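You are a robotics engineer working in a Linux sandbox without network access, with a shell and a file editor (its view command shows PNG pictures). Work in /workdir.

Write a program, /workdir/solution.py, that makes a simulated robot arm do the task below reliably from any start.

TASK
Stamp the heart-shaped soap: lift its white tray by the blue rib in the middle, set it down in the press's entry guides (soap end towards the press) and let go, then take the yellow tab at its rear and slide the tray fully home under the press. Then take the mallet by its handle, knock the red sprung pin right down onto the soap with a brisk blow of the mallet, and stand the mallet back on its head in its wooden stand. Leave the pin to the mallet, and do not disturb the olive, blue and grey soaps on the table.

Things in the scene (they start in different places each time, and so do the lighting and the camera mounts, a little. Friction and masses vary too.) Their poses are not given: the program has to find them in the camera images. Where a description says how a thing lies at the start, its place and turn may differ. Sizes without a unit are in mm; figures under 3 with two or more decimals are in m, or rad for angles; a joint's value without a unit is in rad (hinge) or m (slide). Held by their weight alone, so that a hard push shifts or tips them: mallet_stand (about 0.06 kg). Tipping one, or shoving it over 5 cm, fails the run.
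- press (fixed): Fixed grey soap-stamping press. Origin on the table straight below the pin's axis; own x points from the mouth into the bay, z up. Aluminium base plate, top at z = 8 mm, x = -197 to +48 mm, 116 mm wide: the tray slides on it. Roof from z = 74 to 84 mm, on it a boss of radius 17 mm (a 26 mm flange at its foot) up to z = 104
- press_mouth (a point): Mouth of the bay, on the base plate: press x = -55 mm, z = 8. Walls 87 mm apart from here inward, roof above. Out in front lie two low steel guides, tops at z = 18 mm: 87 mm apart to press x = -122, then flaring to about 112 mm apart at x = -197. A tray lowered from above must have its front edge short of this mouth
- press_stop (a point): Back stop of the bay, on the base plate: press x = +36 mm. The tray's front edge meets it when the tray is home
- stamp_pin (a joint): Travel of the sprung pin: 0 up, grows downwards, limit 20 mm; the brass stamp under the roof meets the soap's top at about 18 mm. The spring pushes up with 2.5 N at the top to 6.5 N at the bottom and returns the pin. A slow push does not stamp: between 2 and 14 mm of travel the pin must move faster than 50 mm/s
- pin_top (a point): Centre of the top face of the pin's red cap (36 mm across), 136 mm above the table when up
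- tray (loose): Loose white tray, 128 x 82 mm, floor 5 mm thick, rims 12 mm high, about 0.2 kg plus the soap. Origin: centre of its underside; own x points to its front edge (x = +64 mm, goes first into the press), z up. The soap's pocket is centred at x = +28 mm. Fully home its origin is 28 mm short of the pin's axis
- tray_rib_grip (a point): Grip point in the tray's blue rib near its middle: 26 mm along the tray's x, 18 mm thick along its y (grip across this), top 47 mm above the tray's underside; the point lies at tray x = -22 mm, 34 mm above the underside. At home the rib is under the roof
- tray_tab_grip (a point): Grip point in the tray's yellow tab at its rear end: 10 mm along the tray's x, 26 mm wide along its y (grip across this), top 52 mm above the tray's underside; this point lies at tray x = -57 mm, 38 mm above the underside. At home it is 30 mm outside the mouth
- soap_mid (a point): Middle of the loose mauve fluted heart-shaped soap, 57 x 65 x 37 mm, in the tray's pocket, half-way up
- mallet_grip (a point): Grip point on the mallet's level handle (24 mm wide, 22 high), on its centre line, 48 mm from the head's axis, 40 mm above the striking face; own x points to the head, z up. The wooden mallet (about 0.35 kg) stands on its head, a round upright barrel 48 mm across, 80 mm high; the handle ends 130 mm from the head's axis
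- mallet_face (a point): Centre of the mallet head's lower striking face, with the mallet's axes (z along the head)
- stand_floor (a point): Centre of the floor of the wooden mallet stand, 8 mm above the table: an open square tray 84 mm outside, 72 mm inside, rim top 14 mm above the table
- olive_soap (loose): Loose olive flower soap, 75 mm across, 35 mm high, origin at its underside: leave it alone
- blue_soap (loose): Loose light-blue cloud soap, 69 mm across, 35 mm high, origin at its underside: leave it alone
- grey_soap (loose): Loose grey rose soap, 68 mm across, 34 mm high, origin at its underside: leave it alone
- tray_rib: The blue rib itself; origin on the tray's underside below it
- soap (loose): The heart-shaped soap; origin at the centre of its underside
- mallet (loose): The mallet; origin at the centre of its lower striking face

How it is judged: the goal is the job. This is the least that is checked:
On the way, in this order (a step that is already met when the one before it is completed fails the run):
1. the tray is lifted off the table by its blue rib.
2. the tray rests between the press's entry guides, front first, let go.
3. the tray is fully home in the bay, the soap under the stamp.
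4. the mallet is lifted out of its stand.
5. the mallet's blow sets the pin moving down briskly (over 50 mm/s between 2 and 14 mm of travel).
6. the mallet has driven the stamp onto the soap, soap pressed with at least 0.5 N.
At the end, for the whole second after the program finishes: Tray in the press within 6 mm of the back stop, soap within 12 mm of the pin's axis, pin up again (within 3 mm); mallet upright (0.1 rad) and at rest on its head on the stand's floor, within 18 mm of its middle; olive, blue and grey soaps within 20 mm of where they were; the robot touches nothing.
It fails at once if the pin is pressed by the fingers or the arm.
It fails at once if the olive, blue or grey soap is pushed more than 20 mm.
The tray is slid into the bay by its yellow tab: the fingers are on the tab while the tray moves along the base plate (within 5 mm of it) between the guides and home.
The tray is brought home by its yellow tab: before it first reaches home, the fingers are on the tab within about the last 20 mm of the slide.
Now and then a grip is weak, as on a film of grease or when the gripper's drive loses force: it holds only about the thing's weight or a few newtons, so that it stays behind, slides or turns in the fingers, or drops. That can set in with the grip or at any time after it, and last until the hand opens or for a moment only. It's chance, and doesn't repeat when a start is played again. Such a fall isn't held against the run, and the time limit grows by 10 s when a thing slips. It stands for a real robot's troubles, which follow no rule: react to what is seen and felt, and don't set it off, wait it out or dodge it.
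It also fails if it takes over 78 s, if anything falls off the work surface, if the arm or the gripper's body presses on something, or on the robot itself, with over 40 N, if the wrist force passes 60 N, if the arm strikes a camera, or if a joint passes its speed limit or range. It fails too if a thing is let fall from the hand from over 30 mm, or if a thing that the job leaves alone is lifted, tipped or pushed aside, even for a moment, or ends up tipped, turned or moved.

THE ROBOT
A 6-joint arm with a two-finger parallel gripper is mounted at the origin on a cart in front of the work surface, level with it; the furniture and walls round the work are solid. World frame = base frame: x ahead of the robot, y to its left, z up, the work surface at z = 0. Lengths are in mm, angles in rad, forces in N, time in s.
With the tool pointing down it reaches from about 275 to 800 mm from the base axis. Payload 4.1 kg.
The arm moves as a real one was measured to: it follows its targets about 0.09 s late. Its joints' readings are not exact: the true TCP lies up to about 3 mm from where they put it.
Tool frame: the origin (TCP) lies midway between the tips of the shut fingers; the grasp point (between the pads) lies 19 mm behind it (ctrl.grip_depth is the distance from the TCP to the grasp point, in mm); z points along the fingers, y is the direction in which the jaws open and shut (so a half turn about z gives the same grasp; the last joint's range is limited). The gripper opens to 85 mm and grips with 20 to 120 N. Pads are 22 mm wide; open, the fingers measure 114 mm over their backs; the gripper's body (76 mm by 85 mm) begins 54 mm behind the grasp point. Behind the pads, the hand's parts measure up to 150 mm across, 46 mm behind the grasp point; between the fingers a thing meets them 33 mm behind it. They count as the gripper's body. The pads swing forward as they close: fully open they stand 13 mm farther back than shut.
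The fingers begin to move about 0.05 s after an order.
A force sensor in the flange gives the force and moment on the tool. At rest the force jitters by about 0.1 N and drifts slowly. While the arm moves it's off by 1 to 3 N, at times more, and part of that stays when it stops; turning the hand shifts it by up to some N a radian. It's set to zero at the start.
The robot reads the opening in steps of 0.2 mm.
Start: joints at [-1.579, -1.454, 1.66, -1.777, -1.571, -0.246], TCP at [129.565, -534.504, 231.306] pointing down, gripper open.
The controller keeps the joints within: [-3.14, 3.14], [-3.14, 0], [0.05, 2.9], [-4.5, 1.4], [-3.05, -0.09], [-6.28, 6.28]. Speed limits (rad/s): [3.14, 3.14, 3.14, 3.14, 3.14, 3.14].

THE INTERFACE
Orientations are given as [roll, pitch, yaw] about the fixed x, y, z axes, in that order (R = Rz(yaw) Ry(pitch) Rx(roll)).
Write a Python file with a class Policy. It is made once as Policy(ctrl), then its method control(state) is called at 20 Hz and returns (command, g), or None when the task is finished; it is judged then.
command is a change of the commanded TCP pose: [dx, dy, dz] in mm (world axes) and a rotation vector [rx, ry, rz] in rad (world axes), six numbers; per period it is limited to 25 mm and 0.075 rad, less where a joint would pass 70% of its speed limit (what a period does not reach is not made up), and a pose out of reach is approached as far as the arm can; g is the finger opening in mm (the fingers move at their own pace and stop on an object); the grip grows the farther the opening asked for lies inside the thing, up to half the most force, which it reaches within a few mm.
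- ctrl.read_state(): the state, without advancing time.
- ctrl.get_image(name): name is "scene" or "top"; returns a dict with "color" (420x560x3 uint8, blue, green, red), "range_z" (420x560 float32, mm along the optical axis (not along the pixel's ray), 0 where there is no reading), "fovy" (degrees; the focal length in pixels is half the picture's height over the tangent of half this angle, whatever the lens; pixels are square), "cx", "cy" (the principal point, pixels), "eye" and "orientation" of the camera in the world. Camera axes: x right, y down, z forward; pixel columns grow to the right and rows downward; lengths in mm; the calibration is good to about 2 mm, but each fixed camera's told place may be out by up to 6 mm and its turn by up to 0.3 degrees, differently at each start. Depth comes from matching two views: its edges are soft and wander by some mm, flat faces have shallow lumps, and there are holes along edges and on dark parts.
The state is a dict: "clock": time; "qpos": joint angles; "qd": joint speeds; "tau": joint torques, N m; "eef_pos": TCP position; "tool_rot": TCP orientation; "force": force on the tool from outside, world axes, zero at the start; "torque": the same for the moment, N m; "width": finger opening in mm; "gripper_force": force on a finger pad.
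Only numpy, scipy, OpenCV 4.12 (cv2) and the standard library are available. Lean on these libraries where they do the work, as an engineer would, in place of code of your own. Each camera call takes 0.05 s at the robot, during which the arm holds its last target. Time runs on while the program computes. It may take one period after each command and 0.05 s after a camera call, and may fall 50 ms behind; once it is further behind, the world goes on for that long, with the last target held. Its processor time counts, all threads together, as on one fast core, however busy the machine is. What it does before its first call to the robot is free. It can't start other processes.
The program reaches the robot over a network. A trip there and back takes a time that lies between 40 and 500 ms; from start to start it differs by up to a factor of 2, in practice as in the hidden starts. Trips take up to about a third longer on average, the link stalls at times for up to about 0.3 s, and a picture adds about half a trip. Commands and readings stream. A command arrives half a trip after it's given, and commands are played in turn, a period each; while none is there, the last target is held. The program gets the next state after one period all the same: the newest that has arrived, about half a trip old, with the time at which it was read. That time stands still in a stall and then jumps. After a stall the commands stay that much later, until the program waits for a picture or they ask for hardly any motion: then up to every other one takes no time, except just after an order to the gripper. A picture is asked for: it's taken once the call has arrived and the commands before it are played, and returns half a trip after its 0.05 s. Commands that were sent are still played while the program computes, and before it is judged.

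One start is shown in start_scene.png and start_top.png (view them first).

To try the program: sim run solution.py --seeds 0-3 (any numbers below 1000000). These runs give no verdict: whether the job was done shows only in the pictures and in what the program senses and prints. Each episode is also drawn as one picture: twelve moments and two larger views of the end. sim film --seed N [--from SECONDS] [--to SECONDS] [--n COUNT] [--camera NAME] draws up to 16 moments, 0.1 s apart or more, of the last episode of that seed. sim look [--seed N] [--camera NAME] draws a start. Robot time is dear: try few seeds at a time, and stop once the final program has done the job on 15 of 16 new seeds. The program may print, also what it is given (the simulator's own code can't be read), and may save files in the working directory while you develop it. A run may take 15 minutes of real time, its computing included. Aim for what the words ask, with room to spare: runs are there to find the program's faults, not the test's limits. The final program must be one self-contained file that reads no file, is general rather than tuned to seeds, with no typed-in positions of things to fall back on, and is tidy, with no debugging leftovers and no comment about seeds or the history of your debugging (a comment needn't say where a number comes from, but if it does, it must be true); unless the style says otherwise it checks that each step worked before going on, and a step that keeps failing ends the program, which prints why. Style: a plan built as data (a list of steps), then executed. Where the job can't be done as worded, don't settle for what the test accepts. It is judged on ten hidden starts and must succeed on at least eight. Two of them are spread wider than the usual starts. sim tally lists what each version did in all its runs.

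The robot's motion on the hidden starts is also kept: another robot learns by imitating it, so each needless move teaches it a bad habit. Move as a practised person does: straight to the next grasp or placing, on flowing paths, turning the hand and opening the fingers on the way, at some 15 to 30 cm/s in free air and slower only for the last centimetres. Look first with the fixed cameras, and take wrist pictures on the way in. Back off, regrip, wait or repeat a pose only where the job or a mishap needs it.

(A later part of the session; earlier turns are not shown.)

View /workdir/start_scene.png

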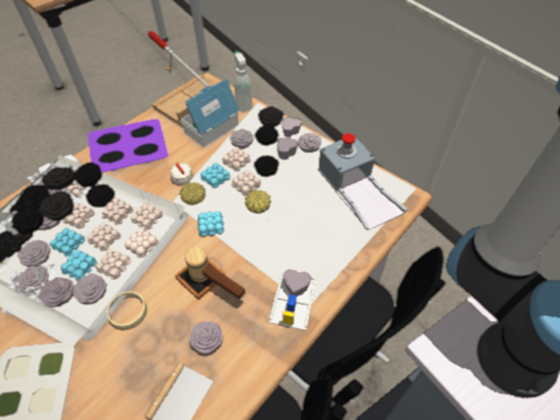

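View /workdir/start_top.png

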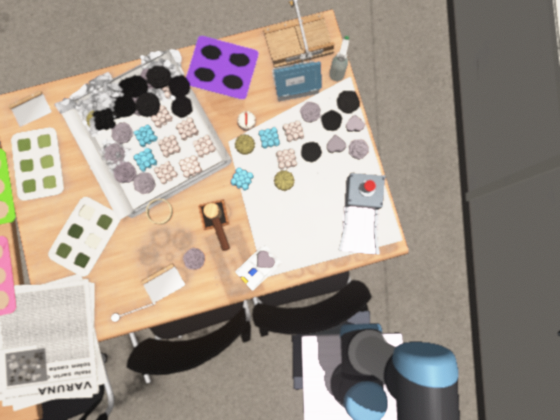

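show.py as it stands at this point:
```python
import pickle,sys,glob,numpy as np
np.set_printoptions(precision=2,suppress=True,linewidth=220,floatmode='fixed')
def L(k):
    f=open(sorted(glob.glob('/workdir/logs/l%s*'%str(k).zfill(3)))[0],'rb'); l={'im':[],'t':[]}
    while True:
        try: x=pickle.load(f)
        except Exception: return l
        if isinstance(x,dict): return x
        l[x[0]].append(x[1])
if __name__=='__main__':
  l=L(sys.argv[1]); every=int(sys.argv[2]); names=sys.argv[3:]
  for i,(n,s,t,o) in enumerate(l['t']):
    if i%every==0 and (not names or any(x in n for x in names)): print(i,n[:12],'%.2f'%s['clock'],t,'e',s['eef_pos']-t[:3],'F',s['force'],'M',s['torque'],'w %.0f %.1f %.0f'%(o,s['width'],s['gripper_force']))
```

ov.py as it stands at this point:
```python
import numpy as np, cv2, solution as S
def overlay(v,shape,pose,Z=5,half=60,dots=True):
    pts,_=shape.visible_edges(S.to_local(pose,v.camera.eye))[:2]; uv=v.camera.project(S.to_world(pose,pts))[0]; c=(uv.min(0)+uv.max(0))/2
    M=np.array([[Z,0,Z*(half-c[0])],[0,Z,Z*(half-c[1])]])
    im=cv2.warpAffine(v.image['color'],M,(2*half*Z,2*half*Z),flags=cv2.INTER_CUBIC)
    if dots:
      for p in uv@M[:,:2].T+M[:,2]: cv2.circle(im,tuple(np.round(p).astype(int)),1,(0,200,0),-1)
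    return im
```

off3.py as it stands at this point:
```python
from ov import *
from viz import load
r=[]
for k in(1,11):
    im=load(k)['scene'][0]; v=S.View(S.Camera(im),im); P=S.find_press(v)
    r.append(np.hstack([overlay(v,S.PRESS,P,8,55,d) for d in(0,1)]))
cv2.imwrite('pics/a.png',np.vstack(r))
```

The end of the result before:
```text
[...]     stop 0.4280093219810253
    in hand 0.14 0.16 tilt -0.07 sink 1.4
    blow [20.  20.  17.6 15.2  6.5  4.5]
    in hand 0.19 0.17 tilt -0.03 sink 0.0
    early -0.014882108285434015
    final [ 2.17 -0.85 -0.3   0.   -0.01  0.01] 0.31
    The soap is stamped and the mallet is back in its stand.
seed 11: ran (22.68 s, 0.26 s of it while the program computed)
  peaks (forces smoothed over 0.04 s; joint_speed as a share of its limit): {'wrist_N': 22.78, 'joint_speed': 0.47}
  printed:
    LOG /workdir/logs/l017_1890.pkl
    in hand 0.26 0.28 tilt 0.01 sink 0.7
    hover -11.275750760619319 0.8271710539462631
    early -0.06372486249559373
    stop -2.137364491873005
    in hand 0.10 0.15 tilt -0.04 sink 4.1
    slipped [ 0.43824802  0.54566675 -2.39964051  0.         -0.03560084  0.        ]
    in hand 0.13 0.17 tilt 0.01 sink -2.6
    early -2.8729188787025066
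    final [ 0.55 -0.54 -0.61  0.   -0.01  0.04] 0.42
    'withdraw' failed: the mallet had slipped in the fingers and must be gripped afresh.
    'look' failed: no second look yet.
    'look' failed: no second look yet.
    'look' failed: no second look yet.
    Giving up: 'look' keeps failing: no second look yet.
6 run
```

```bash
cd /workdir; python3 show.py 13 1 | sed -n '95,135p' | cut -c1-175; python3 show.py 12 1 "set the" | head -24 | cut -c1-175;  python3 show.py 15 1 "set the" | cut -c1-175; cat > v11.py <<'E'
from ov import *
from show import L
import sys
class C:
    grip_depth=18.7
    def __init__(s,l): s.l=l
    def get_image(s,n): return [x[3] for x in s.l['im'] if x[1]==n][0]
def pol(l):
    p=S.Policy(C(l)); p.survey(); return p
if __name__=='__main__':
  rows=[]
  for k in sys.argv[1:]:
    l=L(k); p=pol(l); vs=[p.view(n) for n in('scene','top')]
    name,n,i,im=l['im'][2]; v=S.View(p.cameras['scene'],im)
    e=S.shifted(p.press,x=S.TRAY_ENTRY_X,z=S.TRAY_HOVER)
    rows.append(np.hstack([overlay(vs[0],S.TRAY_OUTLINE,p.tray,5,45),overlay(vs[1],S.TRAY_OUTLINE,p.tray,9,25),overlay(vs[0],S.PRESS,p.press,5,45),overlay(v,S.TRAY_OUTLINE,S.centre_on_tab(v,e),5,45)]))
  cv2.imwrite('pics/a.png',np.vstack(rows))
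E
python3 v11.py 12 17
```

View /workdir/pics/a.png

```text
94 carry the tr 5.22 [429.90 330.78  34.82  -0.34   0.00   0.00] e [  0.06   0.45 -17.46] F [-3.59  0.05  0.56] M [ 0.16  0.00 -0.08] w 17 17.5 31
95 carry the tr 5.28 [430.16 328.25  44.17  -0.34   0.00   0.00] e [ -0.22   3.01 -26.80] F [-3.52 -0.18  0.42] M [ 0.19  0.03 -0.10] w 17 17.5 31
96 carry the tr 5.33 [430.71 322.93  52.41  -0.34   0.00   0.00] e [ -0.77   8.31 -35.04] F [-3.88 -0.27  0.52] M [ 0.19  0.02 -0.08] w 17 17.5 31
97 carry the tr 5.38 [431.57 314.65  58.97  -0.33   0.00   0.00] e [ -1.69  16.56 -41.52] F [-3.50  0.07 -1.97] M [ 0.14  0.02 -0.05] w 17 17.5 31
98 carry the tr 5.42 [432.75 303.23  64.17  -0.32   0.00   0.00] e [ -3.07  27.86 -45.98] F [-3.29 -0.16 -3.02] M [ 0.03  0.04 -0.06] w 17 17.5 31
99 carry the tr 5.47 [433.98 291.32  69.15  -0.31   0.00   0.00] e [ -4.45  39.71 -48.55] F [-3.10 -0.53 -2.51] M [ 0.05  0.09 -0.04] w 17 17.7 22
100 carry the tr 5.53 [435.04 281.01  72.32  -0.30   0.00   0.00] e [ -5.50  49.92 -47.16] F [-3.36  0.21 -1.98] M [ 0.13  0.07 -0.05] w 17 17.7 18
101 carry the tr 5.58 [436.10 270.74  74.67  -0.29   0.00   0.00] e [ -6.48  59.75 -42.77] F [-2.86  0.13 -1.40] M [ 0.30  0.04 -0.01] w 17 17.7 14
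102 carry the tr 5.62 [437.39 258.31  77.04  -0.28   0.00   0.00] e [ -7.43  70.31 -36.80] F [-3.08  1.94 -0.72] M [ 0.41  0.02 -0.06] w 17 17.7 11
103 carry the tr 5.67 [438.79 244.78  77.43  -0.27   0.00   0.00] e [ -8.18  79.63 -28.74] F [-2.91  3.01  0.97] M [ 0.45  0.05 -0.06] w 17 17.2 6
104 carry the tr 5.72 [439.49 238.02  77.62  -0.26   0.00   0.00] e [ -8.23  80.65 -22.83] F [-4.03  1.96  1.34] M [ 0.22  0.15 -0.08] w 17 16.8 0
105 look 5.77 [439.49 238.02  77.62  -0.26   0.00   0.00] e [ -7.17  71.18 -16.65] F [-4.91  0.90  1.18] M [ 0.13  0.12 -0.08] w 46 16.8 0
106 look 5.82 [439.49 238.02  77.62  -0.26   0.00   0.00] e [ -5.99  60.13 -11.43] F [-4.04 -0.68  1.15] M [-0.02  0.10 -0.06] w 46 16.8 0
107 look 5.87 [439.49 238.02  77.62  -0.26   0.00   0.00] e [-4.83 49.24 -7.36] F [-3.07  0.24  0.19] M [-0.00  0.07 -0.07] w 46 16.8 0
108 look 5.92 [439.49 238.02  77.62  -0.26   0.00   0.00] e [-3.55 36.73 -3.91] F [-3.95  0.60  0.87] M [ 0.05  0.13 -0.04] w 46 16.8 0
109 look 5.97 [439.49 238.02  77.62  -0.26   0.00   0.00] e [-2.33 24.96 -1.68] F [-3.63  1.51  0.96] M [ 0.09  0.13 -0.07] w 46 16.8 0
110 look 6.02 [439.49 238.02  77.62  -0.26   0.00   0.00] e [-1.20 14.75 -0.60] F [-3.89 -2.36  0.64] M [-0.24  0.07 -0.08] w 46 16.8 0
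111 look 6.08 [439.49 238.02  77.62  -0.26   0.00   0.00] e [-0.24  4.46 -0.09] F [-3.73 -3.02  1.27] M [-0.42  0.10 -0.06] w 46 17.5 0
112 look 6.12 [439.49 238.02  77.62  -0.26   0.00   0.00] e [0.09 1.06 0.08] F [-3.67 -1.45  0.43] M [-0.14  0.09 -0.07] w 46 24.0 0
113 look 6.17 [439.49 238.02  77.62  -0.26   0.00   0.00] e [0.12 0.14 0.08] F [-3.14 -0.39  0.35] M [-0.04  0.10 -0.05] w 46 31.5 0
114 look 6.22 [439.49 238.02  77.62  -0.26   0.00   0.00] e [ 0.10 -0.06  0.05] F [-3.27 -0.42  0.26] M [-0.01  0.10 -0.06] w 46 38.9 0
155 set the tray 8.23 [433.49 -29.38  42.96  -0.11   0.00   0.00] e [-1.33  0.39  0.44] F [-1.36 -3.60 -3.57] M [-0.07  0.10  0.03] w 17 17.5 31
156 set the tray 8.51 [436.33 -30.18  41.97  -0.11   0.00   0.00] e [-3.99  1.15  1.15] F [-1.49 -3.59 -2.62] M [-0.05  0.10  0.02] w 17 17.5 31
157 set the tray 8.56 [439.92 -31.18  40.33  -0.11   0.00   0.00] e [-7.50  2.15  2.77] F [-1.48 -3.57 -2.65] M [-0.04  0.14  0.02] w 17 17.5 31
158 set the tray 8.61 [441.06 -31.51  37.57  -0.11   0.00   0.00] e [-8.01  2.34  5.26] F [-2.26 -3.50 -2.61] M [-0.04  0.22  0.03] w 17 17.5 31
159 set the tray 8.66 [441.08 -31.51  35.15  -0.11   0.00   0.00] e [-6.10  1.79  7.05] F [-2.07 -2.90 -2.47] M [-0.02  0.21  0.03] w 17 17.5 31
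160 set the tray 8.71 [441.08 -31.51  32.74  -0.11   0.00   0.00] e [-3.24  0.95  8.24] F [-0.60 -3.18 -2.54] M [-0.08 -0.01  0.03] w 17 17.5 31
161 set the tray 8.76 [441.08 -31.51  30.41  -0.11   0.00   0.00] e [-1.14  0.31  8.53] F [-0.71 -3.57 -2.00] M [-0.11 -0.05  0.03] w 17 17.5 31
162 set the tray 8.81 [441.08 -31.51  29.07  -0.11   0.00   0.00] e [-0.39  0.12  7.38] F [-1.15 -2.43 -2.97] M [-0.05  0.03  0.02] w 17 17.5 31
163 set the tray 8.86 [441.08 -31.51  30.06  -0.11   0.00   0.00] e [-0.08  0.02  4.03] F [-2.94 -1.01 10.21] M [-0.30  0.08 -0.07] w 17 17.5 34
164 set the tray 8.91 [441.08 -31.51  33.02  -0.11   0.00   0.00] e [ 0.58 -0.35 -0.63] F [-3.66 -3.00 14.26] M [-0.80  0.26 -0.08] w 17 17.5 35
165 set the tray 8.96 [441.08 -31.51  37.77  -0.11   0.00   0.00] e [ 0.29 -0.13 -7.18] F [-1.08 -1.72 -4.51] M [0.13 0.26 0.05] w 17 17.5 31
166 set the tray 9.01 [441.09 -31.46  41.60  -0.11   0.00   0.00] e [ -0.36   0.12 -11.69] F [-1.63 -2.01 -3.89] M [-0.01  0.14  0.01] w 17 17.5 31
167 set the tray 9.06 [441.25 -30.01  43.22  -0.11   0.00   0.00] e [ -0.62  -1.32 -11.66] F [-1.20 -2.14 -4.32] M [-0.03  0.10  0.01] w 17 17.5 31
168 set the tray 9.11 [441.35 -29.03  43.30  -0.11   0.00   0.00] e [-0.68 -2.33 -8.28] F [-1.62 -2.33 -3.95] M [-0.03  0.08  0.01] w 17 17.5 31
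169 set the tray 9.16 [441.35 -29.03  43.30  -0.11   0.00   0.00] e [-0.46 -2.27 -4.40] F [-0.99 -3.04 -2.14] M [-0.14  0.10  0.01] w 17 17.5 31
170 set the tray 9.21 [441.35 -29.03  43.30  -0.11   0.00   0.00] e [-0.20 -1.59 -1.66] F [-1.45 -2.95 -2.15] M [-0.08  0.08  0.03] w 17 17.5 31
171 set the tray 9.26 [441.35 -29.03  43.30  -0.11   0.00   0.00] e [-0.06 -0.66 -0.47] F [-1.65 -2.88 -2.97] M [0.00 0.08 0.01] w 17 17.5 31
172 set the tray 9.31 [441.35 -29.03  42.29  -0.11   0.00   0.00] e [-0.08 -0.15  0.85] F [-1.89 -3.12 -3.05] M [-0.03  0.09  0.02] w 17 17.5 31
173 set the tray 9.50 [441.35 -29.03  39.52  -0.11   0.00   0.00] e [-0.17  0.08  3.62] F [-2.14 -3.42 -3.11] M [-0.05  0.12  0.01] w 17 17.5 31
174 set the tray 9.55 [441.35 -29.03  36.89  -0.11   0.00   0.00] e [-0.17  0.06  6.18] F [-1.86 -2.99 -2.50] M [-0.05  0.10  0.03] w 17 17.5 31
175 set the tray 9.60 [441.35 -29.03  34.57  -0.11   0.00   0.00] e [-0.08  0.04  7.87] F [-1.83 -2.31 -1.52] M [-0.03  0.09  0.02] w 17 17.5 31
176 set the tray 9.65 [441.35 -29.03  32.26  -0.11   0.00   0.00] e [-0.04  0.04  8.39] F [-1.94 -3.09 -1.65] M [-0.06  0.10  0.01] w 17 17.5 31
177 set the tray 9.70 [441.35 -29.03  30.14  -0.11   0.00   0.00] e [-0.10  0.06  8.10] F [-1.51 -3.32 -2.02] M [-0.07  0.12  0.03] w 17 17.5 31
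178 set the tray 9.75 [441.35 -29.03  28.93  -0.11   0.00   0.00] e [-0.19  0.09  6.85] F [-1.81 -2.90 -2.41] M [-0.06  0.10  0.02] w 17 17.5 31
141 set the tray 7.62 [456.71 -28.67  42.34   0.12   0.00   0.00] e [ 0.22  1.38 20.42] F [-0.39  5.97 -1.06] M [-0.18  0.02  0.09] w 17 17.5 30
142 set the tray 8.00 [456.07 -28.84  39.64   0.12   0.00   0.00] e [0.74 0.34 3.41] F [-0.51  6.31 -2.34] M [-0.00  0.07  0.09] w 17 17.5 30
143 set the tray 8.06 [455.91 -28.88  36.92   0.12   0.00   0.00] e [0.92 0.38 6.14] F [-0.36  6.56 -2.24] M [-0.00  0.06  0.10] w 17 17.5 30
144 set the tray 8.11 [455.91 -28.88  34.60   0.12   0.00   0.00] e [0.87 0.32 8.16] F [-0.63  6.60 -1.93] M [-0.00  0.05  0.09] w 17 17.5 30
145 set the tray 8.16 [455.91 -28.88  32.29   0.12   0.00   0.00] e [0.62 0.22 9.38] F [-0.03  6.11 -2.08] M [-0.01  0.05  0.08] w 17 17.5 30
146 set the tray 8.21 [455.91 -28.88  30.15   0.12   0.00   0.00] e [0.18 0.13 9.30] F [-0.90  5.87 -2.52] M [0.00 0.08 0.08] w 17 17.5 30
147 set the tray 8.26 [455.91 -28.88  28.93   0.12   0.00   0.00] e [-0.06  0.09  8.07] F [-0.63  6.74 -3.76] M [0.01 0.10 0.11] w 17 17.5 30
148 set the tray 8.31 [455.91 -28.88  27.78   0.12   0.00   0.00] e [-0.16  0.08  6.84] F [-0.65  6.63 -2.43] M [-0.02  0.07  0.09] w 17 17.5 30
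149 set the tray 8.36 [455.91 -28.88  26.62   0.12   0.00   0.00] e [-0.19  0.06  5.72] F [-0.11  7.16 -2.98] M [-0.01  0.06  0.12] w 17 17.5 30
150 set the tray 8.40 [455.91 -28.88  25.90   0.12   0.00   0.00] e [-0.22  0.07  4.75] F [-0.08  6.77 -3.10] M [-0.01  0.09  0.10] w 17 17.5 30
151 set the tray 8.46 [455.91 -28.88  25.90   0.12   0.00   0.00] e [-0.11  0.06  3.14] F [-2.00  7.17  4.68] M [ 0.10 -0.08  0.11] w 17 17.5 31
152 set the tray 8.51 [455.91 -28.88  25.90   0.12   0.00   0.00] e [ 0.18 -0.06  2.13] F [-2.23  6.91  4.67] M [ 0.08 -0.11  0.10] w 17 17.5 31
153 set the tray 8.56 [455.91 -28.88  25.90   0.12   0.00   0.00] e [ 0.23 -0.07  1.15] F [-2.99  6.55  5.22] M [ 0.07 -0.07  0.10] w 46 17.5 31
154 set the tray 8.61 [455.91 -28.88  25.90   0.12   0.00   0.00] e [ 0.40 -0.12  0.72] F [-4.38  7.33 16.19] M [0.40 0.48 0.11] w 46 17.5 33
155 set the tray 8.65 [455.91 -28.88  25.90   0.12   0.00   0.00] e [ 0.59 -0.18  0.73] F [-4.43  7.27 15.79] M [0.40 0.55 0.12] w 46 17.5 33
156 set the tray 8.71 [455.91 -28.88  25.90   0.12   0.00   0.00] e [ 0.47 -0.12  0.56] F [-0.94  6.55 -0.42] M [-0.01  0.06  0.10] w 46 19.9 0
157 set the tray 8.76 [455.91 -28.88  25.90   0.12   0.00   0.00] e [ 0.09 -0.04  0.17] F [-0.63  7.29  0.20] M [0.00 0.02 0.12] w 46 27.2 0
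```

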